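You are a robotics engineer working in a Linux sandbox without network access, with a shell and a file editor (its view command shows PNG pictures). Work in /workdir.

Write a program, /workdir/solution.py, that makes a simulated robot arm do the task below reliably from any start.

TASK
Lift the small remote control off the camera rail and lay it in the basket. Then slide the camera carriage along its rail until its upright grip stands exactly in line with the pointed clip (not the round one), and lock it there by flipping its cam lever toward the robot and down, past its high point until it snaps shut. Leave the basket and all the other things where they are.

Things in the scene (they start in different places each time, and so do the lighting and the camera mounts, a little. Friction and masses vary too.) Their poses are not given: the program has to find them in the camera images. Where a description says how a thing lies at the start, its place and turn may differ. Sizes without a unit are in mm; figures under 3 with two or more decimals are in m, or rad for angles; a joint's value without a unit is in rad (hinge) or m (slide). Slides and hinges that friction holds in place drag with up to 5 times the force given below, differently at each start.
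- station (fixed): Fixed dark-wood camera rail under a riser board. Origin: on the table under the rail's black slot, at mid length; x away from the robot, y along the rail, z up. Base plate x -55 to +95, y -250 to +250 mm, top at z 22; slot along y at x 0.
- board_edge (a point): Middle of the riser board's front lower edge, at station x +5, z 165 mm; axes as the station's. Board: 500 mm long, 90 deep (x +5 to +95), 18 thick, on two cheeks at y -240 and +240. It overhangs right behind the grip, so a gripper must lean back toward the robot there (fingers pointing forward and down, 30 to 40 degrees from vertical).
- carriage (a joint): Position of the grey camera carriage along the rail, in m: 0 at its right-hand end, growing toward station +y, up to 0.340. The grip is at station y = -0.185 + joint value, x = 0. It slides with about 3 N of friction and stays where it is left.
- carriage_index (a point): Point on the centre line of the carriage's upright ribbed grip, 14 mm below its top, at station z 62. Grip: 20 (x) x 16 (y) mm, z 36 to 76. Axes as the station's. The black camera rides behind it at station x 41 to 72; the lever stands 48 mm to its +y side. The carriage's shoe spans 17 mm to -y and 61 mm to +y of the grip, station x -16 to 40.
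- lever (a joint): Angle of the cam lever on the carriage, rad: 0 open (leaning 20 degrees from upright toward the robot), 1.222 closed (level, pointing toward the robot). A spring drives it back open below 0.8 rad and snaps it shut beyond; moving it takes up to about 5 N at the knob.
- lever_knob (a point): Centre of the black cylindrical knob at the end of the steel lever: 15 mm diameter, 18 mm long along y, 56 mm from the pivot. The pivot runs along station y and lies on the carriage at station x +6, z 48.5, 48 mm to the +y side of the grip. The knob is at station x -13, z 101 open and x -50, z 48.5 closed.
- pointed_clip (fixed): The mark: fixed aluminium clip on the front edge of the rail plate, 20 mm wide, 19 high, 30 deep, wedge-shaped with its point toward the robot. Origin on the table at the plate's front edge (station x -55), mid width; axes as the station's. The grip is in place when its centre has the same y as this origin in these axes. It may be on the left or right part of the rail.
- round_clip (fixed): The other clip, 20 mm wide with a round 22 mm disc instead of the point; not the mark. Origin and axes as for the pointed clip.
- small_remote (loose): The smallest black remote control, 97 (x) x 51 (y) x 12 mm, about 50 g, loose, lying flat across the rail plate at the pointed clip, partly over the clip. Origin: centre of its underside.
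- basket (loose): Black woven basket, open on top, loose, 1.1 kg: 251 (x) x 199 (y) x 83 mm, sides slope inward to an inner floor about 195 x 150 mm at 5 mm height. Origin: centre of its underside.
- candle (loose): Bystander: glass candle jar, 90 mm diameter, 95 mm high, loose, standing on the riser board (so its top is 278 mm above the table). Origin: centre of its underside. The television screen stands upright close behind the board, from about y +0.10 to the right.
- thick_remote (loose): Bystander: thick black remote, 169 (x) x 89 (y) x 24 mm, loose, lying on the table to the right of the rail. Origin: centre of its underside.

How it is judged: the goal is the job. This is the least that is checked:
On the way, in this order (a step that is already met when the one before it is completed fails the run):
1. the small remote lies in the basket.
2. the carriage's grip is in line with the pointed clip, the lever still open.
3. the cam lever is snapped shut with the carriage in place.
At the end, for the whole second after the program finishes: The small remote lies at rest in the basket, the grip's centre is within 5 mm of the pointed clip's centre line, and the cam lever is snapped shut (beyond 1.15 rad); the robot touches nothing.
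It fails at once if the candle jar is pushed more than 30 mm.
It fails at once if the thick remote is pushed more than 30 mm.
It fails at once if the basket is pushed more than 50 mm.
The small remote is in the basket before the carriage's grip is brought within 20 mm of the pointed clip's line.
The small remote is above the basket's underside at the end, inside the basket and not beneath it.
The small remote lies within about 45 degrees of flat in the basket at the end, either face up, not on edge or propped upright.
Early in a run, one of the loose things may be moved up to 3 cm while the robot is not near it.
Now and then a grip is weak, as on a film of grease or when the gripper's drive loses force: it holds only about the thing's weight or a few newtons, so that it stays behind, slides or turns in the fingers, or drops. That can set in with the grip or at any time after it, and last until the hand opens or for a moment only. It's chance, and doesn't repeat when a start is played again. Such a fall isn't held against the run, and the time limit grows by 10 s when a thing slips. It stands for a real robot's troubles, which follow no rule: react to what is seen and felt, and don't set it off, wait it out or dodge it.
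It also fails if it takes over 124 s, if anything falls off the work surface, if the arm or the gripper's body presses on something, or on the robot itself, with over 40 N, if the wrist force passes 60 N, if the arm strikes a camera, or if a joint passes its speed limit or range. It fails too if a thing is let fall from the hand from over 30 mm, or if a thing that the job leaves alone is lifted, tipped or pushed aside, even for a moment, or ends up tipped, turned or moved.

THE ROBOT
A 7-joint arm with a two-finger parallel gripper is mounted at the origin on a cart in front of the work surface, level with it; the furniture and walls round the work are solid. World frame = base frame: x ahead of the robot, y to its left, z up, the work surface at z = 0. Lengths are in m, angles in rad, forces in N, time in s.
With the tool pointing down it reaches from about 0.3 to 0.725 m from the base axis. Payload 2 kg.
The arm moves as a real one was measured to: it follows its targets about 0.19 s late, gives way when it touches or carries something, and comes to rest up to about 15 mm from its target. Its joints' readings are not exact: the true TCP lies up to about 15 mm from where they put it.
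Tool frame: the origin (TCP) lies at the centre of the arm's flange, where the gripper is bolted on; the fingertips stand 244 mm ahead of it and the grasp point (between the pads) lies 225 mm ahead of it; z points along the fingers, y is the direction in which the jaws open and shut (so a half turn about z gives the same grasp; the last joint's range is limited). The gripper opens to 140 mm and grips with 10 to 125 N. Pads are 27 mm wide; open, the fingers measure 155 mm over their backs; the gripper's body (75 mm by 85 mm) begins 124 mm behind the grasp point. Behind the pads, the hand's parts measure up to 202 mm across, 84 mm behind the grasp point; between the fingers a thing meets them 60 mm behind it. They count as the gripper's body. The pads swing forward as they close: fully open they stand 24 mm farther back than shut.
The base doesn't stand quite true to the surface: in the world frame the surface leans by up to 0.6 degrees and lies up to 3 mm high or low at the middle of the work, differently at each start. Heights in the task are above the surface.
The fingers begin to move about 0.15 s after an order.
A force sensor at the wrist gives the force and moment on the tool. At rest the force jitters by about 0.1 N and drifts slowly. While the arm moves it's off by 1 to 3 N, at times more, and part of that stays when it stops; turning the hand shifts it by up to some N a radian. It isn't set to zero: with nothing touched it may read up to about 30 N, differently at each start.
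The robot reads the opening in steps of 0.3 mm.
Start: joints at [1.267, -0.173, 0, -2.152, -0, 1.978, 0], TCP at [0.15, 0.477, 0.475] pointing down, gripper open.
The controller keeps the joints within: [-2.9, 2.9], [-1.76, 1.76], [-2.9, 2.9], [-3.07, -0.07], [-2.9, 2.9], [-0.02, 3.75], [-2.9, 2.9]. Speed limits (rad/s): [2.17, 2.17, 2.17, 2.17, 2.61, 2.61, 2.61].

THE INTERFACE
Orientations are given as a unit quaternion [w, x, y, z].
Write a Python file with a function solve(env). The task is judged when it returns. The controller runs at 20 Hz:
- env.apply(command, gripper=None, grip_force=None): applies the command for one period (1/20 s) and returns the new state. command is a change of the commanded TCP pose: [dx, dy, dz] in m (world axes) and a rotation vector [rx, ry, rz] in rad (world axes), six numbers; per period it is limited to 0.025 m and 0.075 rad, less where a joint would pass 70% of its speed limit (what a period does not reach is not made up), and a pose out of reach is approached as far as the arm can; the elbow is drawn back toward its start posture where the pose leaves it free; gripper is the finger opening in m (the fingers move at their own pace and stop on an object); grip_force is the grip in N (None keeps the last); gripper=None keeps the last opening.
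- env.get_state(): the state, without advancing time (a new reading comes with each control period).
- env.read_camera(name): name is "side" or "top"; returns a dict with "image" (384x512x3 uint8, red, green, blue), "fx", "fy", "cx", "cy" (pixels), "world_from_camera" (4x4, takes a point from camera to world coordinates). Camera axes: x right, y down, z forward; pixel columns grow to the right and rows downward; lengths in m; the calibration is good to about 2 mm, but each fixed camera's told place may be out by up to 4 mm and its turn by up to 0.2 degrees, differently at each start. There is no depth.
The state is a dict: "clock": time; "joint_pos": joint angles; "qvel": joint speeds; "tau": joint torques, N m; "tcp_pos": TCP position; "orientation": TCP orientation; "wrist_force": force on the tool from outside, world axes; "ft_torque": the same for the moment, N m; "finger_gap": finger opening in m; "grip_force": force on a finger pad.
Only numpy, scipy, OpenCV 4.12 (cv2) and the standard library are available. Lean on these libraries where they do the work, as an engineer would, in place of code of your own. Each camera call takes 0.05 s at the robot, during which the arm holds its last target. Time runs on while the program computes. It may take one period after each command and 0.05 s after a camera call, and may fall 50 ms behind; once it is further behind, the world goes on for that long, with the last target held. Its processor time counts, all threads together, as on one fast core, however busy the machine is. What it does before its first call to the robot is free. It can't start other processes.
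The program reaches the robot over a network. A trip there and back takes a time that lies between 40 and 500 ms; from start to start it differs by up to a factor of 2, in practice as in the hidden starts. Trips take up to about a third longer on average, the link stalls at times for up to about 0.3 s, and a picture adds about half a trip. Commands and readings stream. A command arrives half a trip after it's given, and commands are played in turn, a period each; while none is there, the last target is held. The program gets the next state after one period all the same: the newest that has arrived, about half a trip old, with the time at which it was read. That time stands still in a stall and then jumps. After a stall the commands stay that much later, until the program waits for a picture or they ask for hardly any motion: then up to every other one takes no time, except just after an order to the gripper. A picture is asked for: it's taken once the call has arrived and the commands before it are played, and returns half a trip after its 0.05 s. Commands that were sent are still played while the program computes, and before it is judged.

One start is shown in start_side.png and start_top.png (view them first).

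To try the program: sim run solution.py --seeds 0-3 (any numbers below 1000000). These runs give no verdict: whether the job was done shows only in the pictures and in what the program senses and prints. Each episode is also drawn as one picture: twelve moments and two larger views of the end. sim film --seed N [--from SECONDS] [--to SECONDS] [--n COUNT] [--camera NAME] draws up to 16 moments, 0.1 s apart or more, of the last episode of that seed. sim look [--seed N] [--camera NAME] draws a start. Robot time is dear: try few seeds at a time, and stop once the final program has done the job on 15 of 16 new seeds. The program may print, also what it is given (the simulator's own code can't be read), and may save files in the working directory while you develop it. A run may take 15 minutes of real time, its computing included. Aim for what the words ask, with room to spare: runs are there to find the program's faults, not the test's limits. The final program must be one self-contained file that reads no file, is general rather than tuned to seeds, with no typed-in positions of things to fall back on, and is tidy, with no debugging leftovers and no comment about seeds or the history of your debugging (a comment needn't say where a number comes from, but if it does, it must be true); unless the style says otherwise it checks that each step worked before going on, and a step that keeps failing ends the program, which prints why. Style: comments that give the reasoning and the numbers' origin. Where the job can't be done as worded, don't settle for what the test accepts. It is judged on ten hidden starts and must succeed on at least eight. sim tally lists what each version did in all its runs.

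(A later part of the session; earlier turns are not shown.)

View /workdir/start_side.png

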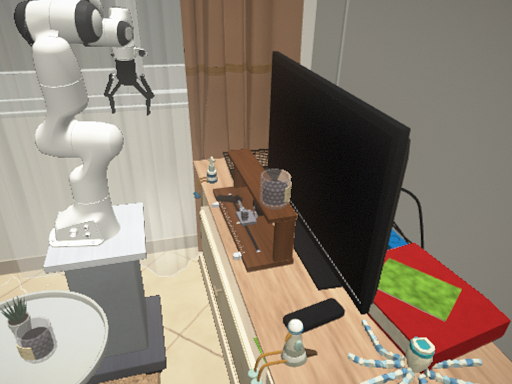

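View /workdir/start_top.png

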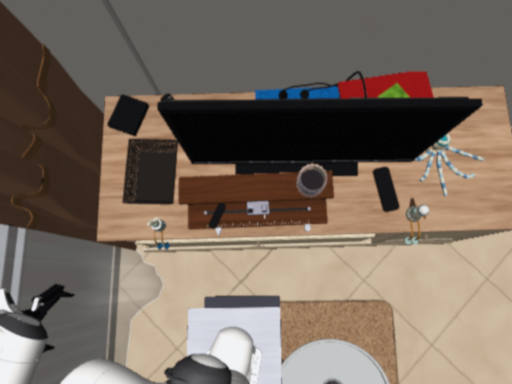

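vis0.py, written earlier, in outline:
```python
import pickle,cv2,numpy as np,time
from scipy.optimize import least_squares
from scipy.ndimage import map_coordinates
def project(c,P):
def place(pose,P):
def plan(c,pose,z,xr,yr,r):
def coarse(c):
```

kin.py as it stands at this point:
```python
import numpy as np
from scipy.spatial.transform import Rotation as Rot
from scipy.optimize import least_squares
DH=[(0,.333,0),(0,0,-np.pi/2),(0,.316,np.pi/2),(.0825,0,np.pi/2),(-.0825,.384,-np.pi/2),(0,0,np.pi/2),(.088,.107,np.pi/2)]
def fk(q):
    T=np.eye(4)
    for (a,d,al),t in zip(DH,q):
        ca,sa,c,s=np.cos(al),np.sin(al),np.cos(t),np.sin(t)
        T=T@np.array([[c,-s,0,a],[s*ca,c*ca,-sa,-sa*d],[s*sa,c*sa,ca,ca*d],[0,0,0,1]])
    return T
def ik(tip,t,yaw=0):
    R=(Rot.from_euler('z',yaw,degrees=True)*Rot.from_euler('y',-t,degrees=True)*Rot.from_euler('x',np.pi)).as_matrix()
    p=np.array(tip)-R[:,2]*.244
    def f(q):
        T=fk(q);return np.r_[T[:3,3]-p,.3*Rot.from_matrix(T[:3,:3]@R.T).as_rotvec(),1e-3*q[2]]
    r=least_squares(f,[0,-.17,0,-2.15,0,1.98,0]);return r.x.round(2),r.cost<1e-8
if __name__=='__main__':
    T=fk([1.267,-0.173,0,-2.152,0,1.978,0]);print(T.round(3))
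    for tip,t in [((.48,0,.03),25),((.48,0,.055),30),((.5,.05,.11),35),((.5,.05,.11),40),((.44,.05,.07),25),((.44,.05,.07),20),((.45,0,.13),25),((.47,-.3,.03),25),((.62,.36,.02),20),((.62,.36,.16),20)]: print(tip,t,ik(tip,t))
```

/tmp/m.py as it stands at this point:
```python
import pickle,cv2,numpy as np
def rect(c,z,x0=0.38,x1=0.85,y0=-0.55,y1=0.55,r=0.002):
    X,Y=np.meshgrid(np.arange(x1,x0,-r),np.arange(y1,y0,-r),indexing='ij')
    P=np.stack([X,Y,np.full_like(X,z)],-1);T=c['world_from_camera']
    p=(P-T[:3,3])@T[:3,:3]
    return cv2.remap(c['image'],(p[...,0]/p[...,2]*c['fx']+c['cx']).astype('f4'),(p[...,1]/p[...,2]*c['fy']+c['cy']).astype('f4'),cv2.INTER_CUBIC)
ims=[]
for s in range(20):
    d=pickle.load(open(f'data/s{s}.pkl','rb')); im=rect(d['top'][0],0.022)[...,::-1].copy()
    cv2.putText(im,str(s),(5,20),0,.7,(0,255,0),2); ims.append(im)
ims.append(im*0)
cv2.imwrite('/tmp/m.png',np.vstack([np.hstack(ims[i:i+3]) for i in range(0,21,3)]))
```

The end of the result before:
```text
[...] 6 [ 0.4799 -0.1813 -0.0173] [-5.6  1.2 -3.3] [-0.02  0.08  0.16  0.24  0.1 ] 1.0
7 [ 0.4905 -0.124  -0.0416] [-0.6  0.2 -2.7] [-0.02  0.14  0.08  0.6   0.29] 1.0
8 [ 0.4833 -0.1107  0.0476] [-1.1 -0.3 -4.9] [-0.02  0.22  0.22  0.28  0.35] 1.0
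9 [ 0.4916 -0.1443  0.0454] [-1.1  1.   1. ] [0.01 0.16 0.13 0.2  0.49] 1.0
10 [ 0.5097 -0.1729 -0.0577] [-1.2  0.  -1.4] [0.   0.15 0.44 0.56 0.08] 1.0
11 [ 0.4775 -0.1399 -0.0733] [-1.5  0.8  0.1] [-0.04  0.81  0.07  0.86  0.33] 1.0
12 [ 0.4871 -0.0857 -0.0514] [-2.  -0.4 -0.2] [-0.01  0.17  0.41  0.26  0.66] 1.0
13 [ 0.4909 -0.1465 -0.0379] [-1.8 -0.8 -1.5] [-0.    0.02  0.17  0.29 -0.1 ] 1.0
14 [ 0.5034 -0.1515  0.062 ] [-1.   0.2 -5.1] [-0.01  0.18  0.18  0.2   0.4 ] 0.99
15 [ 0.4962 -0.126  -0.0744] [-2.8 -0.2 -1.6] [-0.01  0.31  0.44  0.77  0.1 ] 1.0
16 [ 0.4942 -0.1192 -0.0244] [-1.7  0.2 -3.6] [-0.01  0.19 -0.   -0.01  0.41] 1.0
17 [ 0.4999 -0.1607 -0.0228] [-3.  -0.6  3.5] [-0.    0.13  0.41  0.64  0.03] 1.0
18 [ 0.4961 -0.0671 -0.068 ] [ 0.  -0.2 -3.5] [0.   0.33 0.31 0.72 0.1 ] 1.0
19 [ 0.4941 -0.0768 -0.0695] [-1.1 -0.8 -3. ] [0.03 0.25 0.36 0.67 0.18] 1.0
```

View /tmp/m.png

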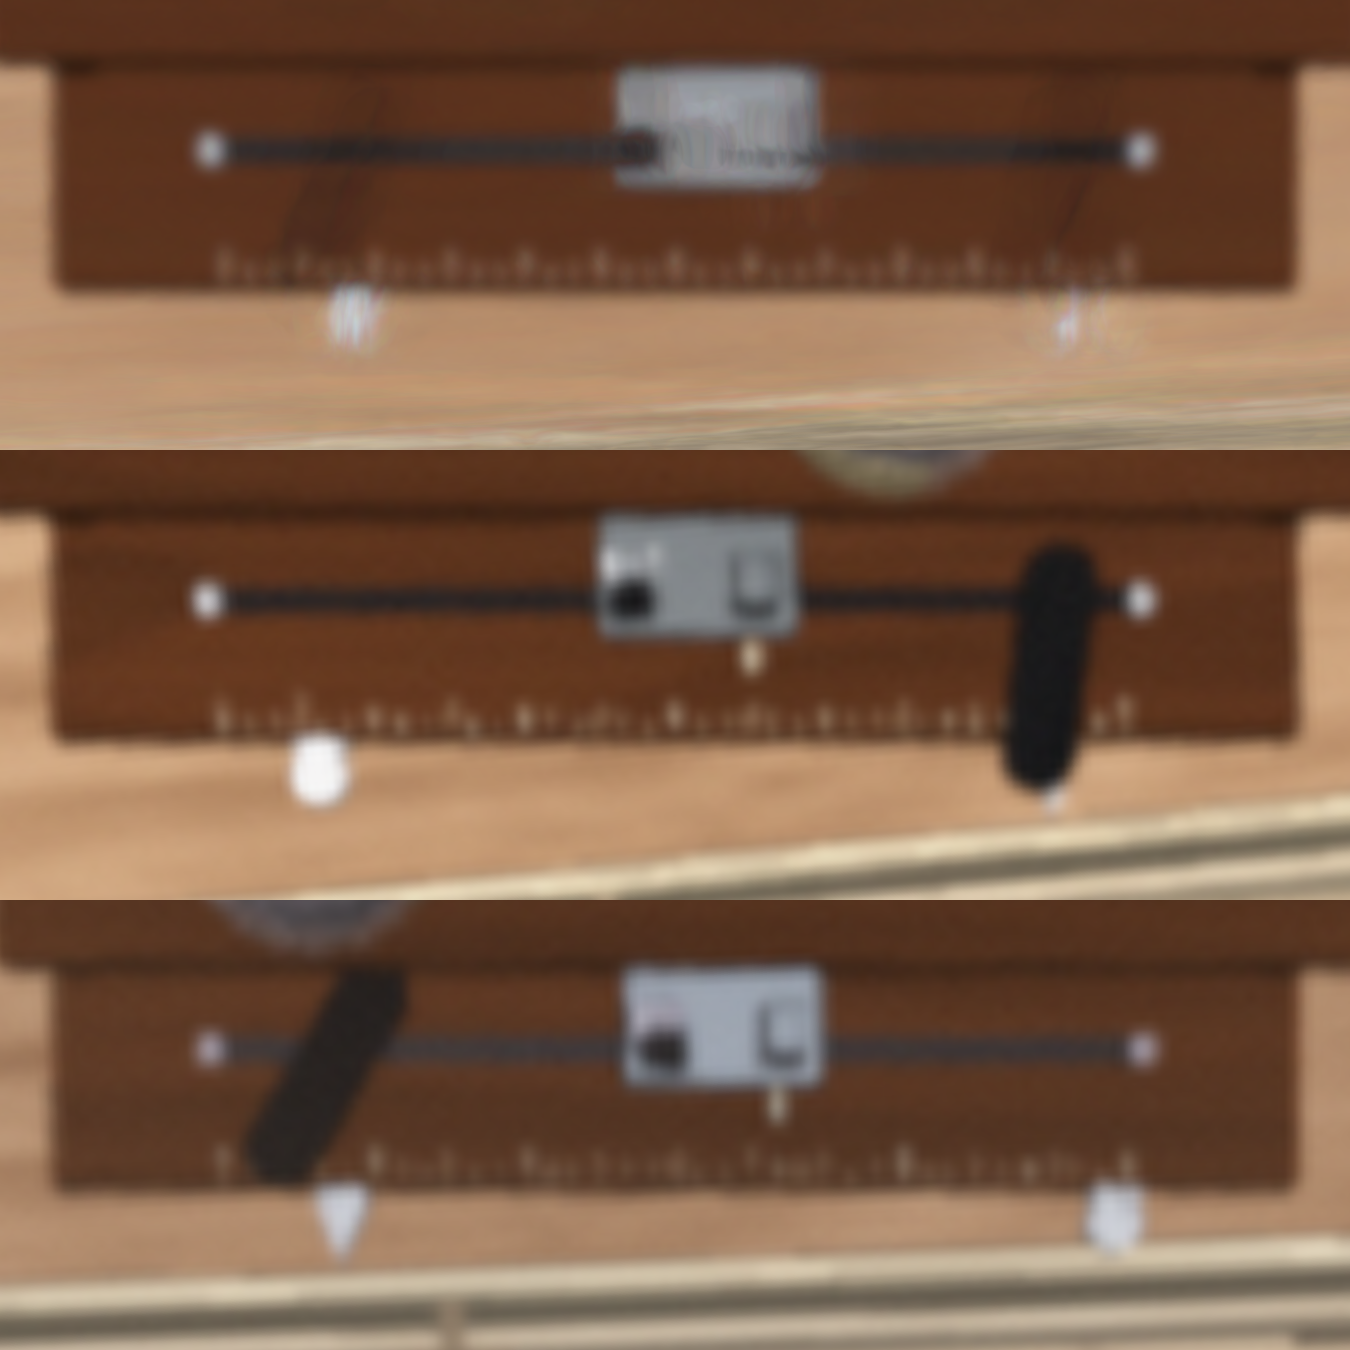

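```bash
cd /workdir; cat > exp1.py <<'E'
import sys; sys.path.insert(0,'/workdir')
import numpy as np, pickle, time
from scipy.spatial.transform import Rotation as Rot
from vis0 import *
def ori(t,yaw): return Rot.from_euler('z',yaw)*Rot.from_euler('y',-np.radians(t))*Rot.from_euler('x',np.pi)
def solve(env):
    L=[];I=[]
    s=env.get_state()
    st={'p':s['tcp_pos'].copy(),'R':Rot.from_quat(s['orientation'],scalar_first=True),'s':s}
    Z=np.array([0,0,.244])
    def step(p,R,**k):
        s=env.apply(np.r_[p-st['p'],(R*st['R'].inv()).as_rotvec()],**k);st.update(p=p,R=R,s=s);L.append((p+R.apply(Z),R.as_quat(),s));return s
    def tip(): 
        s=st['s'];return s['tcp_pos']+Rot.from_quat(s['orientation'],scalar_first=True).apply(Z)
    def move(t1,R1,v=.2,**k):
        R0=st['R'];t0=st['p']+R0.apply(Z);w=(R1*R0.inv()).as_rotvec()
        n=int(max(np.linalg.norm(t1-t0)/v,np.linalg.norm(w)/.5)*1.57*20)+2
        for i in range(1,n+1):
            a=.5-.5*np.cos(np.pi*i/n);R=Rot.from_rotvec(w*a)*R0;step(t0+a*(t1-t0)-R.apply(Z),R,**k);k={}
    def hold(n,**k):
        for i in range(n): step(st['p'],st['R'],**k);k={}
    def rep(n):
        s=st['s'];print(n,round(s['clock'],2),'err',((tip()-st['p']-st['R'].apply(Z))*1e3).round(1),np.degrees((Rot.from_quat(s['orientation'],scalar_first=True)*st['R'].inv()).as_rotvec()).round(1),'q',s['joint_pos'].round(2),'F',s['wrist_force'].round(1))
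    def pics(n): I.append((n,env.read_camera('top'),env.read_camera('side'),env.get_state()))
    pics('start');c=I[0][1];S=fit(c,coarse(c))[0]
    R=ori(25,S[2])
    move(place(S,[-.06,.3,.22]),R,gripper=.065);hold(20);rep('via')
    move(place(S,[-.05,.13,.1]),R);hold(20);rep('left');pics('left')
    move(place(S,[-.03,.13,.05]),R);hold(20);rep('low');pics('low')
    F0=st['s']['wrist_force']
    for i in range(150):
        s=step(st['p']+[0,0,-.0006],R)
        if s['wrist_force'][2]-F0[2]>10:break
    hold(20);rep('touch');pics('touch')
    move(place(S,[-.03,.13,.06]),R);hold(20,gripper=0.);rep('closed');pics('closed')
    for k in range(3):
        e=place(S,[-.03,.13,.06])-tip();move(st['p']+R.apply(Z)+e,R);hold(20);rep('corr')
    move(place(S,[-.06,.13,.13]),R);move(place(S,[-.06,-.15,.13]),R,gripper=.065);hold(20);rep('right');pics('right')
    move(place(S,[-.02,-.15,.07]),R);hold(20);rep('rightlow');pics('rightlow')
    R=ori(38,S[2]);move(place(S,[-.02,-.1,.11]),R,gripper=0);hold(20);rep('t38');pics('t38')
    move(place(S,[-.06,-.1,.14]),ori(25,S[2]));move(place(S,[-.06,.18,.14]),ori(25,S[2]));move(place(S,[0,.18,.11]),R);hold(20);rep('t38l');pics('t38l')
    pickle.dump((S,L,I),open('data/exp1.pkl','wb'))
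E
sim run exp1.py --seeds 0
```

```text
seed 0: ran (39.28 s)
  peaks (forces smoothed over 0.04 s; joint_speed as a share of its limit): {'wrist_N': 21.73, 'joint_speed': 0.7}
  printed:
    via 6.14 err [-2.7 -2.   0.8] [-0.4  0.9  0.5] q [ 0.47 -0.49  0.01 -2.62 -0.35  2.46  0.79] F [  9.4  11.3 -22.4]
    left 8.87 err [-0.6  0.9  0.3] [ 0.   0.8 -0.8] q [ 0.16 -0.4  -0.2  -2.92 -0.5   2.93  0.53] F [  9.3  10.9 -22. ]
    low 11.17 err [-3.5 -2.8 -1.4] [-0.7  0.7  0.3] q [-0.13 -0.14  0.02 -2.86 -0.73  3.15  0.69] F [  9.2  11.2 -22.3]
    touch 15.79 err [-4.6 -4.1 13.4] [-0.9 -1.1  0.3] q [-0.42 -0.03  0.22 -2.71 -1.63  3.19  1.51] F [ 0.8 10.1 -9.1]
    closed 17.98 err [  5.9   5.1 -25.6] [0.5 0.2 0.2] q [-0.32 -0.05  0.17 -2.79 -1.04  3.19  0.98] F [  9.1  11.2 -22.6]
    corr 20.08 err [  9.8   5.8 -27.6] [ 0.5 -0.5  0.2] q [-0.06 -0.16 -0.03 -2.87 -0.63  3.16  0.62] F [  9.4  11.3 -22.1]
    corr 21.16 err [ 10.4   5.  -28. ] [ 0.5 -0.6  0.1] q [-0.06 -0.17 -0.03 -2.88 -0.6   3.16  0.59] F [  9.6  11.1 -22.2]
    corr 22.15 err [ 10.4   3.7 -28.1] [ 0.5 -0.6  0.1] q [-0.06 -0.18 -0.03 -2.89 -0.59  3.16  0.58] F [  9.3  11.5 -22.2]
    right 25.97 err [  5.5   5.8 -24.7] [-0.3 -0.8 -0.2] q [ 0.2  -0.38 -0.92 -2.77 -0.14  2.91 -0.52] F [  9.4  11.1 -21.5]
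    rightlow 28.42 err [ -6.3   9.1 -16.8] [0.6 0.5 0.2] q [ 0.82 -0.16 -1.38 -2.68  0.44  3.01 -0.94] F [  9.2  11.1 -21.7]
    t38 31.27 err [ -3.6   2.9 -20.4] [ 0.4  1.3 -0.4] q [ 0.63 -0.41 -1.15 -2.9   0.46  3.32 -0.98] F [  9.5  11.1 -21.8]
    t38l 37.13 err [ -3.2   4.  -19. ] [-0.  -0.9  0.1] q [-0.73 -0.21  1.08 -2.96  0.31  3.5   0.14] F [  9.4  11.1 -21.6]
seed 0 drawn, picture: /workdir/pics/film_21_0.png
1 run
```

View /workdir/pics/film_21_0.png

```bash
cd /workdir; cat > /tmp/a.py <<'E'
import sys; sys.path.insert(0,'/workdir')
from vis0 import *
from scipy.spatial.transform import Rotation as Rot
np.set_printoptions(suppress=True,linewidth=200)
S,L,I=pickle.load(open('data/exp1.pkl','rb'))
Z=np.array([0,0,.244])
for p,q,s in L[::2]:
    if 10.5<s['clock']<19:
        t=s['tcp_pos']+Rot.from_quat(s['orientation'],scalar_first=True).apply(Z)
        print(round(s['clock'],2),(p*1e3).round(1),(t*1e3).round(1),s['wrist_force'].round(1),s['joint_pos'].round(2),round(s['finger_gap'],4))
rows=[]
for n,a,b,s in I[1:]:
    R=Rot.from_quat(s['orientation'],scalar_first=True);t=s['tcp_pos']+R.apply(Z);r=[]
    for c in (a,b):
        u,v=project(c,t);u0,v0=int(u)-35,int(v)-40
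        im=cv2.resize(c['image'][v0:v0+70,u0:u0+70,::-1],None,fx=6,fy=6,interpolation=cv2.INTER_CUBIC)
        cv2.circle(im,(int((u-u0+.5)*6),int((v-v0+.5)*6)),3,(0,255,0),-1);cv2.putText(im,n,(5,20),0,.7,(0,255,0),2);r.append(im)
    rows.append(np.hstack(r))
cv2.imwrite('/tmp/m.png',np.vstack([np.hstack(rows[i:i+2]) for i in range(0,8,2)]))
E
python3 /tmp/a.py
```

View /tmp/m.png

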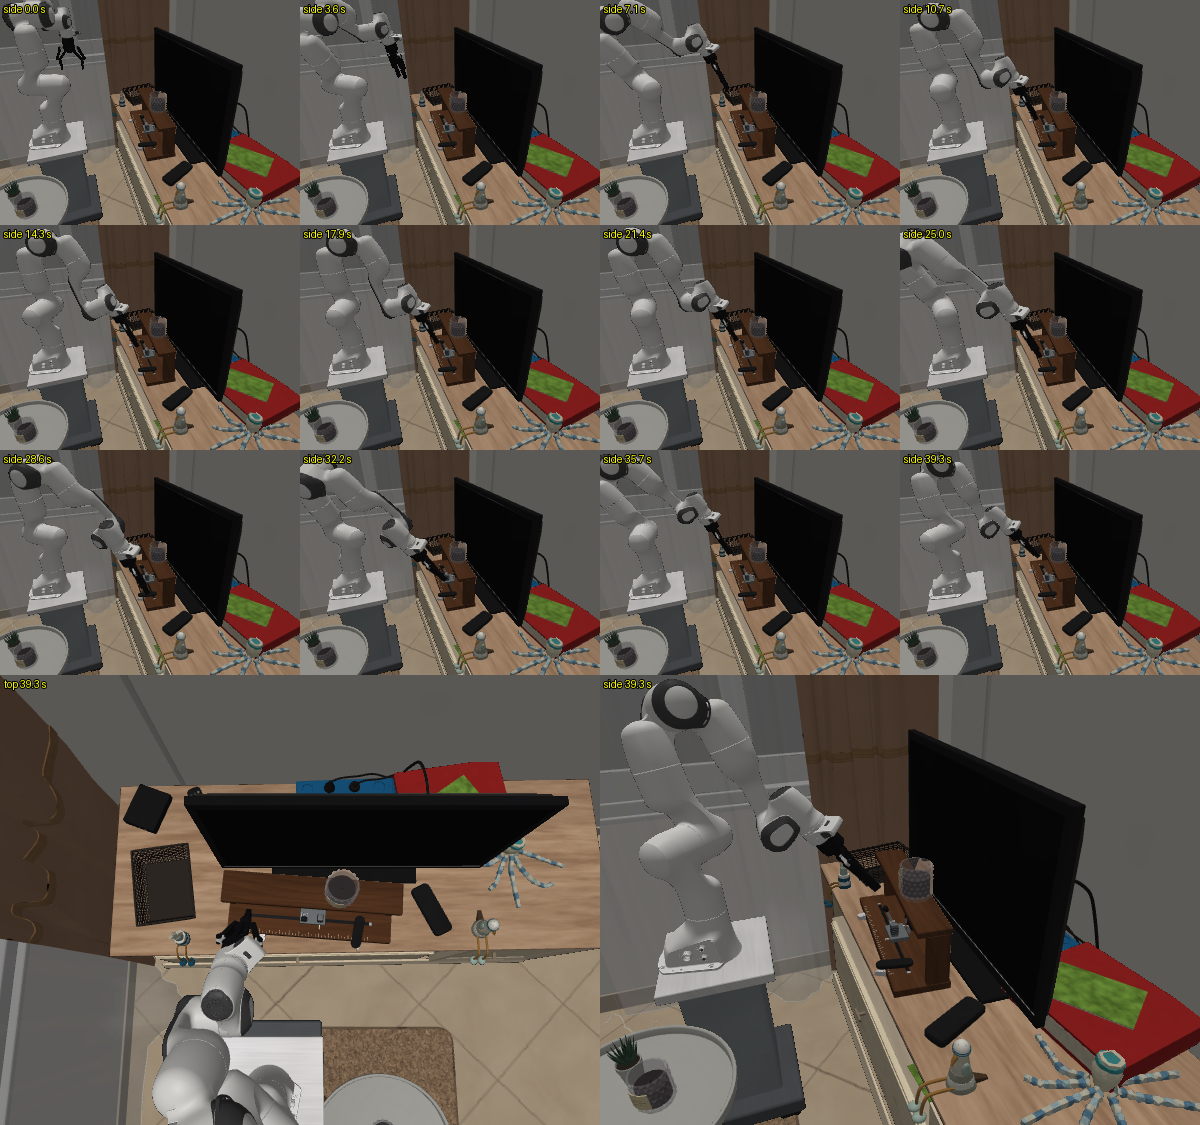

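```text
10.51 [481.5  11.   50. ] [472.3   8.7  61.9] [  9.6  10.5 -22.4] [-0.05 -0.21 -0.05 -2.9  -0.69  3.12  0.66] 0.0651
10.58 [481.5  11.   50. ] [473.4   8.   54.7] [  9.5  10.8 -22.4] [-0.08 -0.18 -0.02 -2.88 -0.71  3.14  0.68] 0.0651
10.7 [481.5  11.   50. ] [475.4   7.3  49.1] [ 10.6  10.6 -22. ] [-0.11 -0.15 -0.   -2.87 -0.72  3.15  0.69] 0.0651
10.81 [481.5  11.   50. ] [477.    7.4  48.1] [  9.4  10.7 -22.1] [-0.12 -0.14  0.01 -2.86 -0.73  3.15  0.69] 0.0651
10.91 [481.5  11.   50. ] [477.8   7.9  48.5] [ 10.   11.1 -22.1] [-0.12 -0.14  0.01 -2.86 -0.73  3.15  0.69] 0.0651
10.98 [481.5  11.   50. ] [478.    8.2  48.6] [  9.7  11.2 -22.2] [-0.12 -0.14  0.01 -2.86 -0.73  3.15  0.69] 0.0651
11.12 [481.5  11.   50. ] [478.    8.3  48.6] [  9.2  11.1 -22.3] [-0.13 -0.14  0.02 -2.86 -0.73  3.15  0.69] 0.0651
11.99 [481.5  11.   49.4] [478.2   8.1  48.6] [  9.5  11.3 -22.3] [-0.14 -0.14  0.04 -2.86 -0.73  3.15  0.69] 0.0651
12.07 [481.5  11.   48.2] [478.2   8.1  48.6] [  9.4  11.4 -22.4] [-0.14 -0.14  0.04 -2.86 -0.73  3.15  0.69] 0.0651
12.16 [481.5  11.   47. ] [478.2   8.1  48.6] [  9.3  11.4 -22.4] [-0.14 -0.14  0.04 -2.86 -0.73  3.15  0.69] 0.0651
12.29 [481.5  11.   45.8] [478.2   8.1  48.7] [  9.3  11.2 -22.5] [-0.14 -0.14  0.04 -2.86 -0.73  3.15  0.69] 0.0651
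12.38 [481.5  11.   44.6] [478.3   8.1  48.7] [  9.2  11.4 -22.5] [-0.15 -0.14  0.04 -2.86 -0.73  3.15  0.69] 0.0651
12.49 [481.5  11.   43.4] [478.5   8.1  48.6] [  9.5  11.6 -22. ] [-0.17 -0.14  0.06 -2.86 -0.73  3.15  0.7 ] 0.0651
12.58 [481.5  11.   42.2] [478.3   8.1  47.9] [  9.7  11.5 -22.3] [-0.19 -0.14  0.08 -2.86 -0.74  3.16  0.71] 0.0651
12.63 [481.5  11.   41. ] [478.    8.   47.4] [  9.2  11.5 -21.8] [-0.2  -0.14  0.09 -2.86 -0.74  3.16  0.71] 0.0651
12.78 [481.5  11.   39.8] [477.3   7.8  45.6] [  9.5  11.5 -22.5] [-0.23 -0.13  0.12 -2.86 -0.77  3.16  0.74] 0.0651
12.88 [481.5  11.   38.6] [477.2   7.6  44.2] [  9.5  11.3 -22. ] [-0.26 -0.13  0.15 -2.86 -0.79  3.17  0.76] 0.0651
12.99 [481.5  11.   37.4] [477.2   7.4  42.9] [  9.7  10.6 -21.9] [-0.3  -0.12  0.17 -2.85 -0.82  3.17  0.78] 0.0651
13.08 [481.5  11.   36.2] [477.3   7.3  41.8] [ 10.2  11.2 -21.7] [-0.32 -0.12  0.2  -2.85 -0.85  3.18  0.8 ] 0.0651
13.16 [481.5  11.   35. ] [477.3   7.1  40.9] [  9.8  11.  -21.9] [-0.35 -0.11  0.22 -2.84 -0.87  3.18  0.82] 0.0651
13.24 [481.5  11.   33.8] [477.3   7.   39.9] [  9.6  11.1 -22.3] [-0.37 -0.11  0.24 -2.84 -0.9   3.18  0.85] 0.0651
13.38 [481.5  11.   32.6] [477.3   6.8  38.2] [  9.4  11.  -22.4] [-0.42 -0.1   0.27 -2.83 -0.95  3.18  0.89] 0.0651
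13.46 [481.5  11.   31.4] [477.3   6.6  37.3] [  9.   11.4 -21.9] [-0.44 -0.1   0.29 -2.83 -0.98  3.18  0.92] 0.0651
13.58 [481.5  11.   30.2] [477.4   6.2  35.8] [  9.3  11.2 -22.1] [-0.47 -0.09  0.32 -2.82 -1.04  3.18  0.97] 0.0651
13.68 [481.5  11.   29. ] [477.4   6.   34.8] [  9.5  11.1 -22.1] [-0.49 -0.08  0.33 -2.81 -1.08  3.18  1.  ] 0.0651
13.79 [481.5  11.   27.8] [477.5   5.9  33.5] [  9.3  10.6 -22. ] [-0.51 -0.07  0.34 -2.8  -1.14  3.18  1.05] 0.0651
13.86 [481.5  11.   26.6] [477.6   5.9  32.8] [  9.1  11.1 -22.1] [-0.52 -0.07  0.34 -2.79 -1.17  3.18  1.08] 0.0651
13.98 [481.5  11.   25.4] [477.8   6.3  31.4] [  8.9  11.1 -21.3] [-0.52 -0.06  0.35 -2.78 -1.22  3.18  1.13] 0.0651
14.09 [481.5  11.   24.2] [478.1   7.5  30.3] [  7.6  10.1 -19.8] [-0.53 -0.05  0.35 -2.77 -1.27  3.18  1.18] 0.0651
14.17 [481.5  11.   23. ] [478.1   7.3  30.1] [  5.8  11.2 -16.6] [-0.53 -0.05  0.34 -2.76 -1.3   3.18  1.2 ] 0.0651
14.28 [481.5  11.   21.8] [477.9   7.2  30.1] [  6.6  11.4 -18.2] [-0.53 -0.05  0.34 -2.76 -1.35  3.18  1.25] 0.0651
14.39 [481.5  11.   20.6] [477.8   7.2  30. ] [  5.2  11.4 -16. ] [-0.53 -0.04  0.34 -2.75 -1.39  3.19  1.28] 0.0651
14.47 [481.5  11.   19.4] [477.7   7.2  29.9] [  5.   11.2 -15.2] [-0.52 -0.04  0.33 -2.75 -1.41  3.19  1.3 ] 0.0651
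14.58 [481.5  11.   18.2] [477.6   7.1  29.7] [  4.3  11.3 -14.4] [-0.51 -0.04  0.32 -2.74 -1.45  3.19  1.34] 0.0651
14.69 [481.5  11.   17. ] [477.5   7.1  29.7] [  3.4  11.  -13.2] [-0.5  -0.04  0.31 -2.74 -1.48  3.19  1.37] 0.0651
14.79 [481.5  11.   15.8] [477.4   7.1  29.6] [  2.8  10.8 -12.2] [-0.49 -0.04  0.29 -2.73 -1.51  3.19  1.4 ] 0.0651
14.88 [481.5  11.   15.8] [477.3   7.1  29.5] [  2.1  10.5 -11.6] [-0.48 -0.03  0.29 -2.73 -1.54  3.19  1.42] 0.0651
14.96 [481.5  11.   15.8] [477.2   7.   29.4] [  1.8  10.7 -10.5] [-0.48 -0.03  0.28 -2.72 -1.56  3.19  1.44] 0.0651
15.08 [481.5  11.   15.8] [477.1   7.   29.3] [ 0.9 10.7 -9.4] [-0.47 -0.03  0.27 -2.72 -1.59  3.19  1.47] 0.0651
15.19 [481.5  11.   15.8] [477.    7.   29.3] [ 0.4 10.4 -8.6] [-0.46 -0.03  0.26 -2.71 -1.61  3.19  1.5 ] 0.0651
15.3 [481.5  11.   15.8] [477.    7.   29.2] [ 0.5 10.2 -8.8] [-0.45 -0.03  0.25 -2.71 -1.63  3.19  1.51] 0.0651
15.38 [481.5  11.   15.8] [476.9   6.9  29.2] [ 0.2 10.  -8.8] [-0.45 -0.03  0.24 -2.71 -1.63  3.19  1.51] 0.0651
15.46 [481.5  11.   15.8] [476.9   6.9  29.2] [ 0.6 10.2 -8.6] [-0.44 -0.03  0.24 -2.71 -1.63  3.19  1.51] 0.0651
15.58 [481.5  11.   15.8] [476.9   6.9  29.2] [ 0.6 10.  -9. ] [-0.43 -0.03  0.23 -2.71 -1.63  3.19  1.51] 0.0651
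15.68 [481.5  11.   15.8] [476.9   6.9  29.2] [ 0.9 10.1 -9. ] [-0.43 -0.03  0.22 -2.71 -1.63  3.19  1.51] 0.0651
15.79 [481.5  11.   15.8] [476.9   6.9  29.2] [ 0.8 10.1 -9.1] [-0.42 -0.03  0.22 -2.71 -1.63  3.19  1.51] 0.0651
16.69 [481.5  11.   22.3] [476.9   6.9  29.2] [ 0.6 10.2 -9.2] [-0.39 -0.03  0.19 -2.71 -1.63  3.19  1.51] 0.0651
16.77 [481.5  11.   37.9] [476.9   6.9  29.2] [ 0.6  9.8 -9.2] [-0.39 -0.03  0.19 -2.71 -1.63  3.19  1.51] 0.0651
16.89 [481.5  11.   53.5] [476.9   6.9  29.2] [ 0.8  9.9 -9.3] [-0.39 -0.03  0.19 -2.71 -1.63  3.19  1.51] 0.0651
16.99 [481.5  11.   60. ] [477.3   7.1  29.2] [-4.   8.7 -7.9] [-0.39 -0.03  0.19 -2.71 -1.61  3.19  1.5 ] 0.0651
17.08 [481.5  11.   60. ] [477.5   7.2  29.2] [-3.1  8.8 -8.3] [-0.39 -0.03  0.19 -2.73 -1.52  3.19  1.41] 0.0651
17.19 [481.5  11.   60. ] [479.6   8.   30.1] [  8.8  10.2 -22.4] [-0.38 -0.04  0.19 -2.75 -1.36  3.19  1.26] 0.0651
17.28 [481.5  11.   60. ] [485.5  11.1  32.2] [ 10.   11.1 -22.1] [-0.36 -0.04  0.18 -2.76 -1.2   3.19  1.12] 0.0651
17.37 [481.5  11.   60. ] [488.9  14.5  33.8] [ 10.3  11.  -22.4] [-0.33 -0.04  0.17 -2.77 -1.11  3.19  1.04] 0.0641
17.47 [481.5  11.   60. ] [489.5  16.9  34.6] [  9.8  10.7 -22.4] [-0.32 -0.04  0.17 -2.78 -1.06  3.19  1.  ] 0.0404
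17.58 [481.5  11.   60. ] [488.5  16.9  34.5] [  9.3  10.8 -22.8] [-0.32 -0.05  0.17 -2.78 -1.05  3.19  0.99] 0.0114
17.68 [481.5  11.   60. ] [487.8  16.5  34.4] [  8.9  10.9 -22.9] [-0.32 -0.05  0.17 -2.78 -1.04  3.19  0.98] 0.0
17.79 [481.5  11.   60. ] [487.4  16.4  34.4] [  9.1  10.9 -22.6] [-0.32 -0.05  0.17 -2.79 -1.04  3.19  0.98] 0.0
17.88 [481.5  11.   60. ] [487.4  16.3  34.4] [  9.1  11.1 -22.6] [-0.32 -0.05  0.17 -2.79 -1.04  3.19  0.98] 0.0
17.98 [481.5  11.   60. ] [487.4  16.1  34.4] [  9.1  11.2 -22.6] [-0.32 -0.05  0.17 -2.79 -1.04  3.19  0.98] 0.0
18.9 [480.    9.8  66.4] [487.4  16.2  34.4] [  9.4  10.9 -22.5] [-0.32 -0.05  0.17 -2.79 -1.03  3.19  0.97] 0.0
18.99 [477.1   7.2  79.2] [487.4  16.2  34.4] [  9.3  10.9 -22.4] [-0.32 -0.05  0.17 -2.79 -1.03  3.19  0.97] 0.0
```

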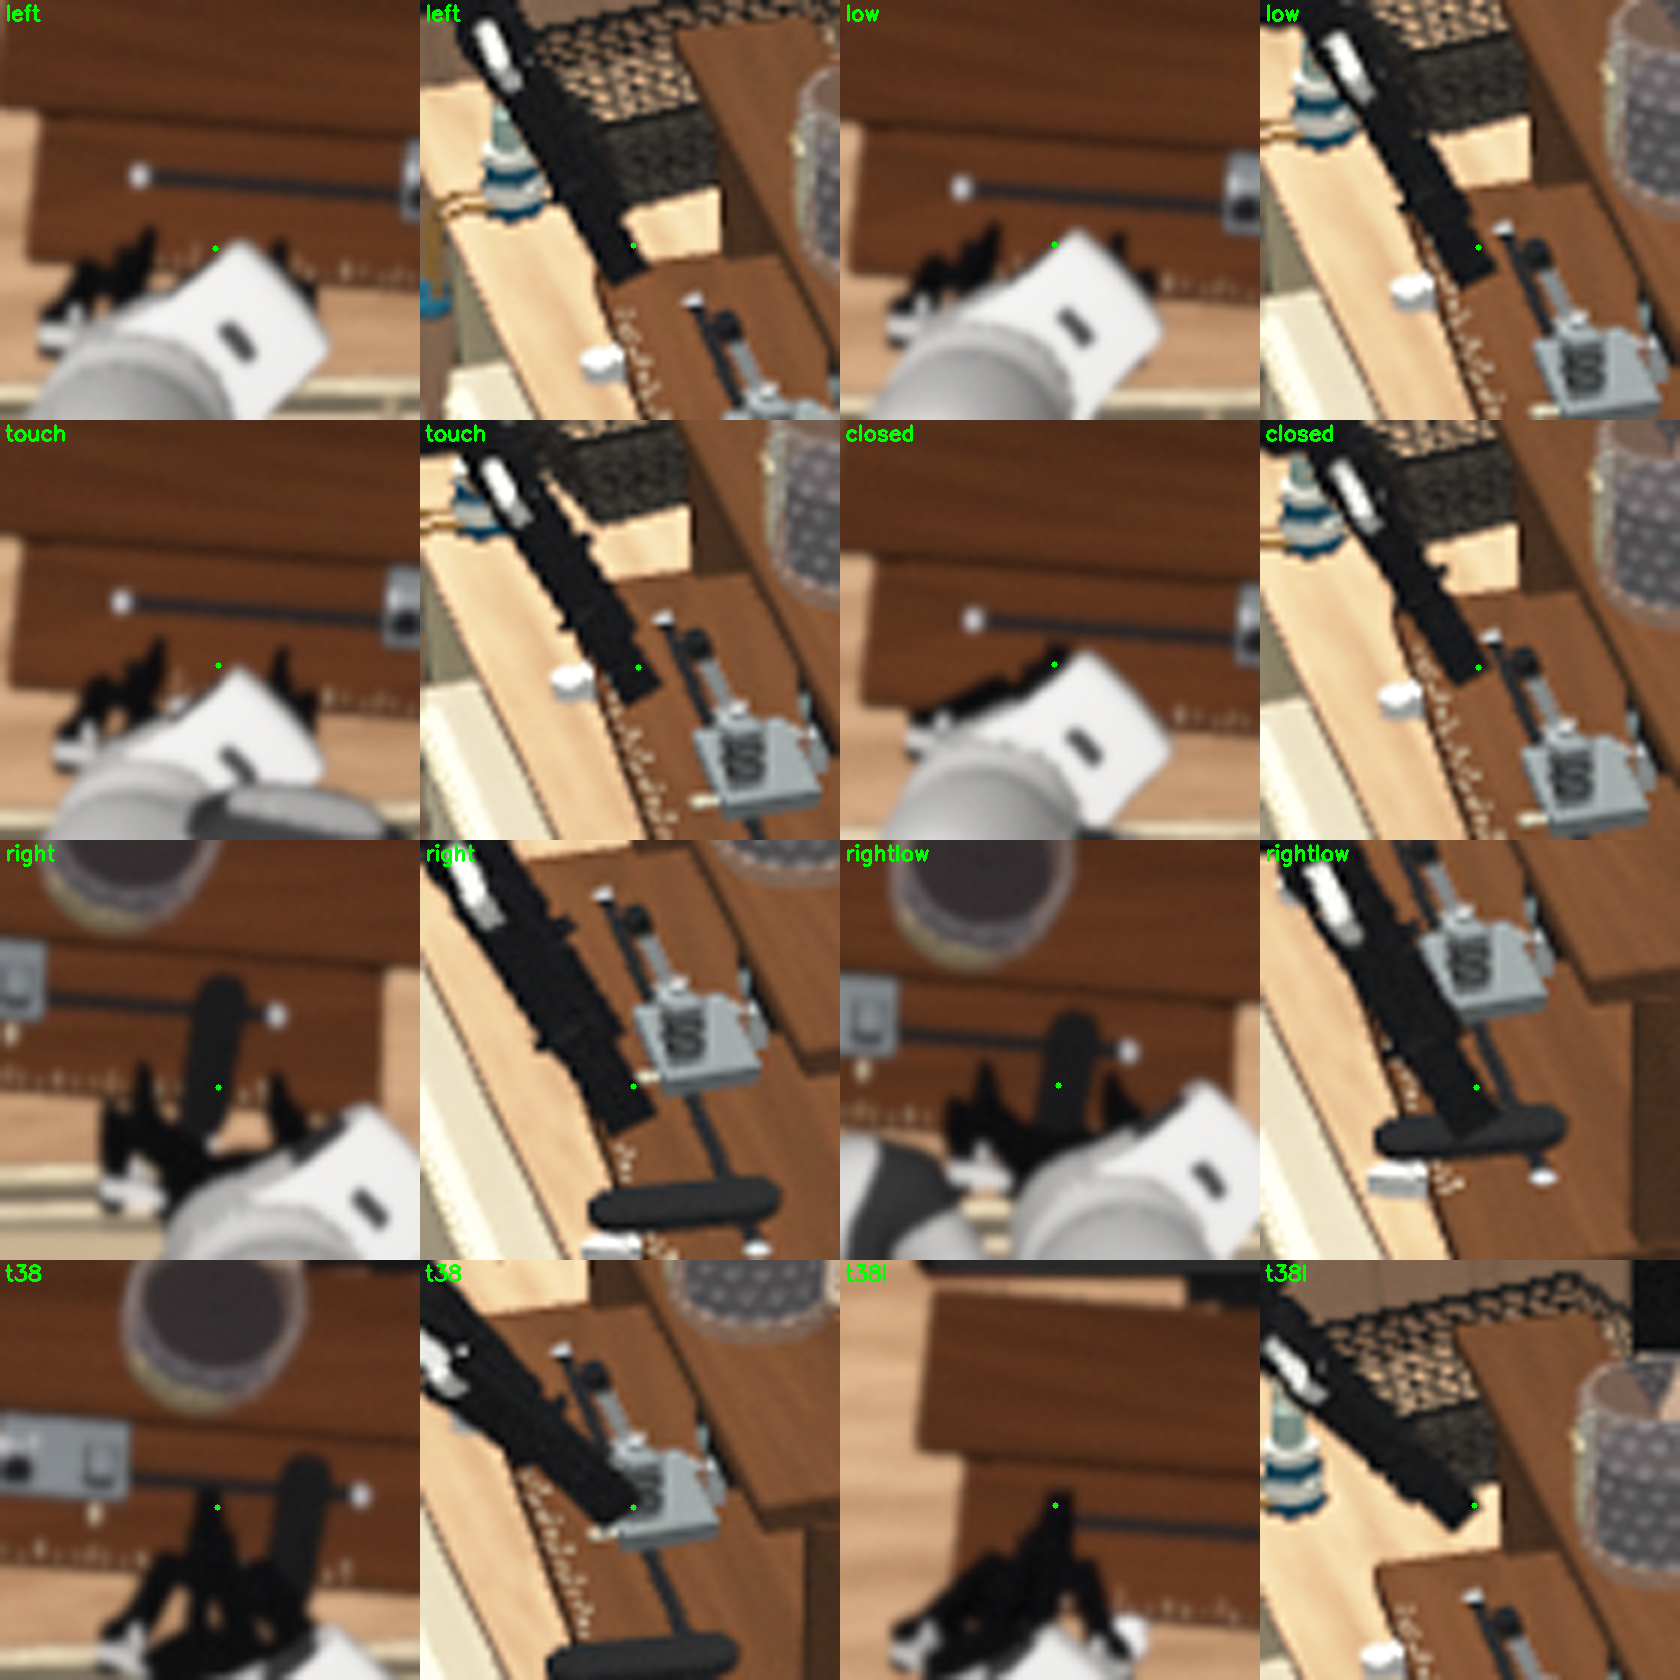

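```bash
cd /workdir; cat > ctl.py <<'E'
import numpy as np,pickle
from scipy.spatial.transform import Rotation as Rot
from kin import DH
Q0=np.array([1.267,-0.173,0,-2.152,0,1.978,0])
LO=np.array([-2.9,-1.76,-2.9,-3.07,-2.9,-.02,-2.9]);HI=np.array([2.9,1.76,2.9,-.07,2.9,3.75,2.9]);VM=np.array([2.17]*4+[2.61]*3)*.7*.05
def fkj(q):
    T=np.eye(4);z=[];o=[]
    for (a,d,al),t in zip(DH,q):
        ca,sa,c,s=np.cos(al),np.sin(al),np.cos(t),np.sin(t)
        T=T@np.array([[c,-s,0,a],[s*ca,c*ca,-sa,-sa*d],[s*sa,c*sa,ca,ca*d],[0,0,0,1]]);z.append(T[:3,2]);o.append(T[:3,3])
    z=np.array(z);return T,np.vstack([np.cross(z,T[:3,3]-np.array(o)).T,z.T])
def rv(R): return .5*np.array([R[2,1]-R[1,2],R[0,2]-R[2,0],R[1,0]-R[0,1]])
def ctl(q,cmd,w,lam=.01,it=4,mode=0):
    T,J=fkj(q);p=T[:3,3]+cmd[:3];R=Rot.from_rotvec(cmd[3:]).as_matrix()@T[:3,:3];n=q.copy()
    for i in range(it):
        if i: T,J=fkj(n)
        e=np.r_[p-T[:3,3],rv(R@T[:3,:3].T)];P=J.T@np.linalg.inv(J@J.T+lam**2*np.eye(6))
        d=P@e
        if i==0 or mode:
            v=np.linalg.svd(J)[2][-1];d+=v*(v@(w*(Q0-n)))
        n=np.clip(n+d,LO,HI)
    sc=np.abs((n-q)/VM).max()
    return q+(n-q)/max(1,sc),sc
def load(f):
    S,L,I=pickle.load(open(f,'rb'));s=I[0][3];Z=np.array([0,0,.244])
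    R=Rot.from_quat([l[1] for l in L]);p=np.array([l[0] for l in L])-R.apply(Z)
    C=np.c_[np.diff(p,axis=0),(R[1:]*R[:-1].inv()).as_rotvec()];return C,np.array([l[2]['joint_pos'] for l in L[1:]]),np.array([l[2]['clock'] for l in L[1:]])
def roll(C,*a,**k):
    q=Q0.copy();o=[]
    for c in C: q,_=ctl(q,c,*a,**k);o.append(q)
    return np.array(o)
if __name__=='__main__':
    np.set_printoptions(suppress=True,linewidth=200,precision=2)
    C,Q,t=load('data/exp1.pkl')
    for i in range(0,len(C),8): print(i,round(t[i],2),np.abs(C[i]).max().round(4),Q[i])
    for name,w in dict(q3=[0,0,1,0,0,0,0],all=[1]*7,no1=[0,1,1,1,1,1,0],q35=[0,0,1,0,1,0,0],q234=[0,1,1,1,0,0,0]).items():
        for k in (0,.01,.03,.1,.3,1):
            o=roll(C,np.array(w)*k);e=o[:-8]-Q[8:];print(name,k,np.sqrt((e[:250]**2).mean()).round(3),np.sqrt((e**2).mean()).round(3))
E
python3 ctl.py
```

```text
0 0.72 0.0012 [ 1.27 -0.17 -0.   -2.15  0.    1.98 -0.  ]
8 1.16 0.0075 [ 1.27 -0.17 -0.   -2.15 -0.    1.98 -0.  ]
16 1.53 0.0133 [ 1.26 -0.18 -0.01 -2.15  0.    1.98  0.  ]
24 1.97 0.018 [ 1.22 -0.22 -0.02 -2.21 -0.02  2.    0.06]
32 2.35 0.0213 [ 1.18 -0.29 -0.03 -2.28 -0.05  2.04  0.13]
40 2.75 0.023 [ 1.11 -0.37 -0.04 -2.38 -0.1   2.09  0.23]
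48 3.12 0.0228 [ 1.02 -0.44 -0.05 -2.46 -0.15  2.15  0.33]
56 3.52 0.021 [ 0.91 -0.49 -0.05 -2.53 -0.2   2.21  0.44]
64 3.96 0.0175 [ 0.78 -0.52 -0.05 -2.58 -0.26  2.28  0.55]
72 4.36 0.0126 [ 0.68 -0.52 -0.05 -2.61 -0.3   2.35  0.64]
80 4.77 0.0068 [ 0.59 -0.52 -0.04 -2.62 -0.33  2.4   0.71]
88 5.13 0.0004 [ 0.53 -0.51 -0.02 -2.62 -0.35  2.44  0.76]
96 5.57 0.0 [ 0.49 -0.49 -0.   -2.62 -0.35  2.46  0.79]
104 5.97 0.0 [ 0.47 -0.49  0.01 -2.62 -0.35  2.46  0.79]
112 6.32 0.0025 [ 0.46 -0.49  0.02 -2.62 -0.35  2.46  0.79]
120 6.76 0.0069 [ 0.45 -0.49  0.03 -2.63 -0.35  2.47  0.79]
128 7.15 0.0077 [ 0.39 -0.49 -0.   -2.7  -0.35  2.56  0.75]
136 7.57 0.0044 [ 0.29 -0.49 -0.09 -2.83 -0.41  2.72  0.65]
144 7.97 0.0 [ 0.2  -0.44 -0.17 -2.91 -0.48  2.87  0.56]
152 8.37 0.0 [ 0.16 -0.4  -0.2  -2.92 -0.5   2.93  0.53]
160 8.77 0.0 [ 0.16 -0.4  -0.2  -2.92 -0.5   2.93  0.53]
168 9.97 0.0077 [ 0.16 -0.4  -0.2  -2.92 -0.5   2.93  0.53]
176 10.33 0.0 [ 0.08 -0.31 -0.16 -2.92 -0.58  3.05  0.56]
184 10.76 0.0 [-0.11 -0.14  0.   -2.87 -0.73  3.15  0.69]
192 11.17 0.0 [-0.13 -0.14  0.02 -2.86 -0.73  3.15  0.69]
200 12.34 0.0006 [-0.15 -0.14  0.04 -2.86 -0.73  3.15  0.69]
208 12.74 0.0006 [-0.23 -0.13  0.11 -2.86 -0.76  3.16  0.73]
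216 13.13 0.0006 [-0.34 -0.11  0.21 -2.85 -0.86  3.18  0.82]
224 13.51 0.0006 [-0.45 -0.09  0.3  -2.82 -1.    3.18  0.94]
232 13.9 0.0006 [-0.52 -0.07  0.35 -2.79 -1.19  3.18  1.1 ]
240 14.33 0.0006 [-0.53 -0.05  0.34 -2.75 -1.36  3.19  1.26]
248 14.74 0.0006 [-0.5  -0.04  0.3  -2.73 -1.5   3.19  1.38]
256 15.13 0.0 [-0.46 -0.03  0.26 -2.71 -1.6   3.19  1.48]
264 15.54 0.0 [-0.43 -0.03  0.23 -2.71 -1.63  3.19  1.51]
272 16.74 0.0072 [-0.39 -0.03  0.19 -2.71 -1.63  3.19  1.51]
280 17.13 0.0 [-0.39 -0.03  0.19 -2.74 -1.45  3.19  1.34]
288 17.52 0.0 [-0.32 -0.05  0.17 -2.78 -1.05  3.19  0.99]
296 17.93 0.0 [-0.32 -0.05  0.17 -2.79 -1.04  3.19  0.98]
304 19.14 0.0 [-0.32 -0.05  0.17 -2.79 -1.02  3.19  0.96]
312 19.55 0.0 [-0.08 -0.13 -0.02 -2.85 -0.66  3.16  0.65]
320 19.92 0.0 [-0.06 -0.16 -0.03 -2.87 -0.64  3.16  0.63]
328 20.34 0.0 [-0.06 -0.16 -0.03 -2.87 -0.63  3.16  0.62]
336 20.72 0.0 [-0.06 -0.17 -0.03 -2.88 -0.61  3.16  0.6 ]
344 21.12 0.0 [-0.06 -0.17 -0.03 -2.88 -0.61  3.16  0.59]
352 21.55 0.0 [-0.06 -0.17 -0.03 -2.88 -0.6   3.16  0.59]
360 21.95 0.0 [-0.06 -0.18 -0.03 -2.88 -0.6   3.16  0.59]
368 22.34 0.0013 [-0.06 -0.18 -0.03 -2.89 -0.59  3.16  0.58]
376 22.75 0.0013 [-0.06 -0.18 -0.03 -2.89 -0.59  3.16  0.58]
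384 23.15 0.0049 [ 0.06 -0.3  -0.1  -2.9  -0.49  3.02  0.51]
392 23.53 0.0086 [ 0.1  -0.41 -0.15 -2.94 -0.46  2.97  0.47]
400 23.94 0.0097 [ 0.1  -0.42 -0.29 -2.95 -0.46  2.97  0.33]
408 24.34 0.0079 [ 0.1  -0.43 -0.51 -2.94 -0.46  2.97  0.1 ]
416 24.75 0.0036 [ 0.13 -0.43 -0.73 -2.89 -0.42  2.95 -0.13]
424 25.11 0.0 [ 0.18 -0.43 -0.89 -2.82 -0.33  2.92 -0.32]
432 25.53 0.0 [ 0.21 -0.4  -0.95 -2.78 -0.22  2.91 -0.46]
440 25.78 0.0 [ 0.21 -0.38 -0.94 -2.77 -0.17  2.91 -0.5 ]
448 27.27 0.0072 [ 0.15 -0.35 -0.84 -2.77 -0.04  2.91 -0.6 ]
456 27.67 0.0 [ 0.27 -0.31 -0.93 -2.76  0.13  2.93 -0.72]
464 28.06 0.0 [ 0.77 -0.18 -1.35 -2.69  0.42  3.   -0.92]
472 28.42 0.0 [ 0.82 -0.16 -1.38 -2.68  0.44  3.01 -0.94]
480 29.78 0.0195 [ 0.82 -0.16 -1.38 -2.68  0.46  3.01 -0.96]
488 30.15 0.0104 [ 0.76 -0.16 -1.31 -2.69  0.46  3.04 -0.96]
496 30.59 0.0 [ 0.64 -0.32 -1.15 -2.84  0.46  3.25 -0.96]
504 31.0 0.0 [ 0.63 -0.41 -1.15 -2.89  0.46  3.32 -0.98]
512 32.38 0.0064 [ 0.63 -0.41 -1.15 -2.9   0.46  3.32 -0.98]
520 32.78 0.0212 [ 0.59 -0.41 -1.09 -2.9   0.46  3.31 -0.98]
528 33.14 0.001 [ 0.13 -0.4  -0.64 -2.89  0.42  3.09 -0.89]
536 33.52 0.006 [-0.16 -0.4  -0.37 -2.86  0.3   2.92 -0.75]
544 33.95 0.0092 [-0.18 -0.4  -0.28 -2.87  0.3   2.91 -0.67]
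552 34.38 0.0095 [-0.19 -0.45 -0.09 -2.93  0.29  2.91 -0.49]
560 34.78 0.007 [-0.19 -0.49  0.13 -2.97  0.29  2.91 -0.27]
568 35.16 0.0024 [-0.18 -0.5   0.3  -2.97  0.29  2.92 -0.08]
576 35.57 0.0171 [-0.17 -0.51  0.45 -2.95  0.29  2.92  0.07]
584 35.98 0.0141 [-0.18 -0.5   0.49 -2.95  0.29  2.95  0.11]
592 36.37 0.0 [-0.42 -0.33  0.77 -2.98  0.29  3.33  0.15]
600 36.76 0.0 [-0.73 -0.21  1.07 -2.97  0.31  3.5   0.14]
q3 0 0.168 0.336
q3 0.01 0.117 0.145
q3 0.03 0.068 0.15
q3 0.1 0.062 0.294
q3 0.3 0.088 0.33
q3 1 0.096 0.358
all 0 0.168 0.336
all 0.01 0.147 0.252
all 0.03 0.154 0.234
all 0.1 0.19 0.241
all 0.3 0.336 0.389
all 1 0.345 0.408
no1 0 0.168 0.336
no1 0.01 0.053 0.072
no1 0.03 0.262 0.393
no1 0.1 0.313 0.455
no1 0.3 0.326 0.473
no1 1 0.329 0.482
q35 0 0.168 0.336
q35 0.01 0.042 0.073
q35 0.03 0.287 0.399
q35 0.1 0.327 0.455
q35 0.3 0.336 0.473
q35 1 0.338 0.483
q234 0 0.168 0.336
q234 0.01 0.124 0.157
q234 0.03 0.085 0.135
q234 0.1 0.074 0.296
q234 0.3 0.086 0.333
q234 1 0.092 0.388
```

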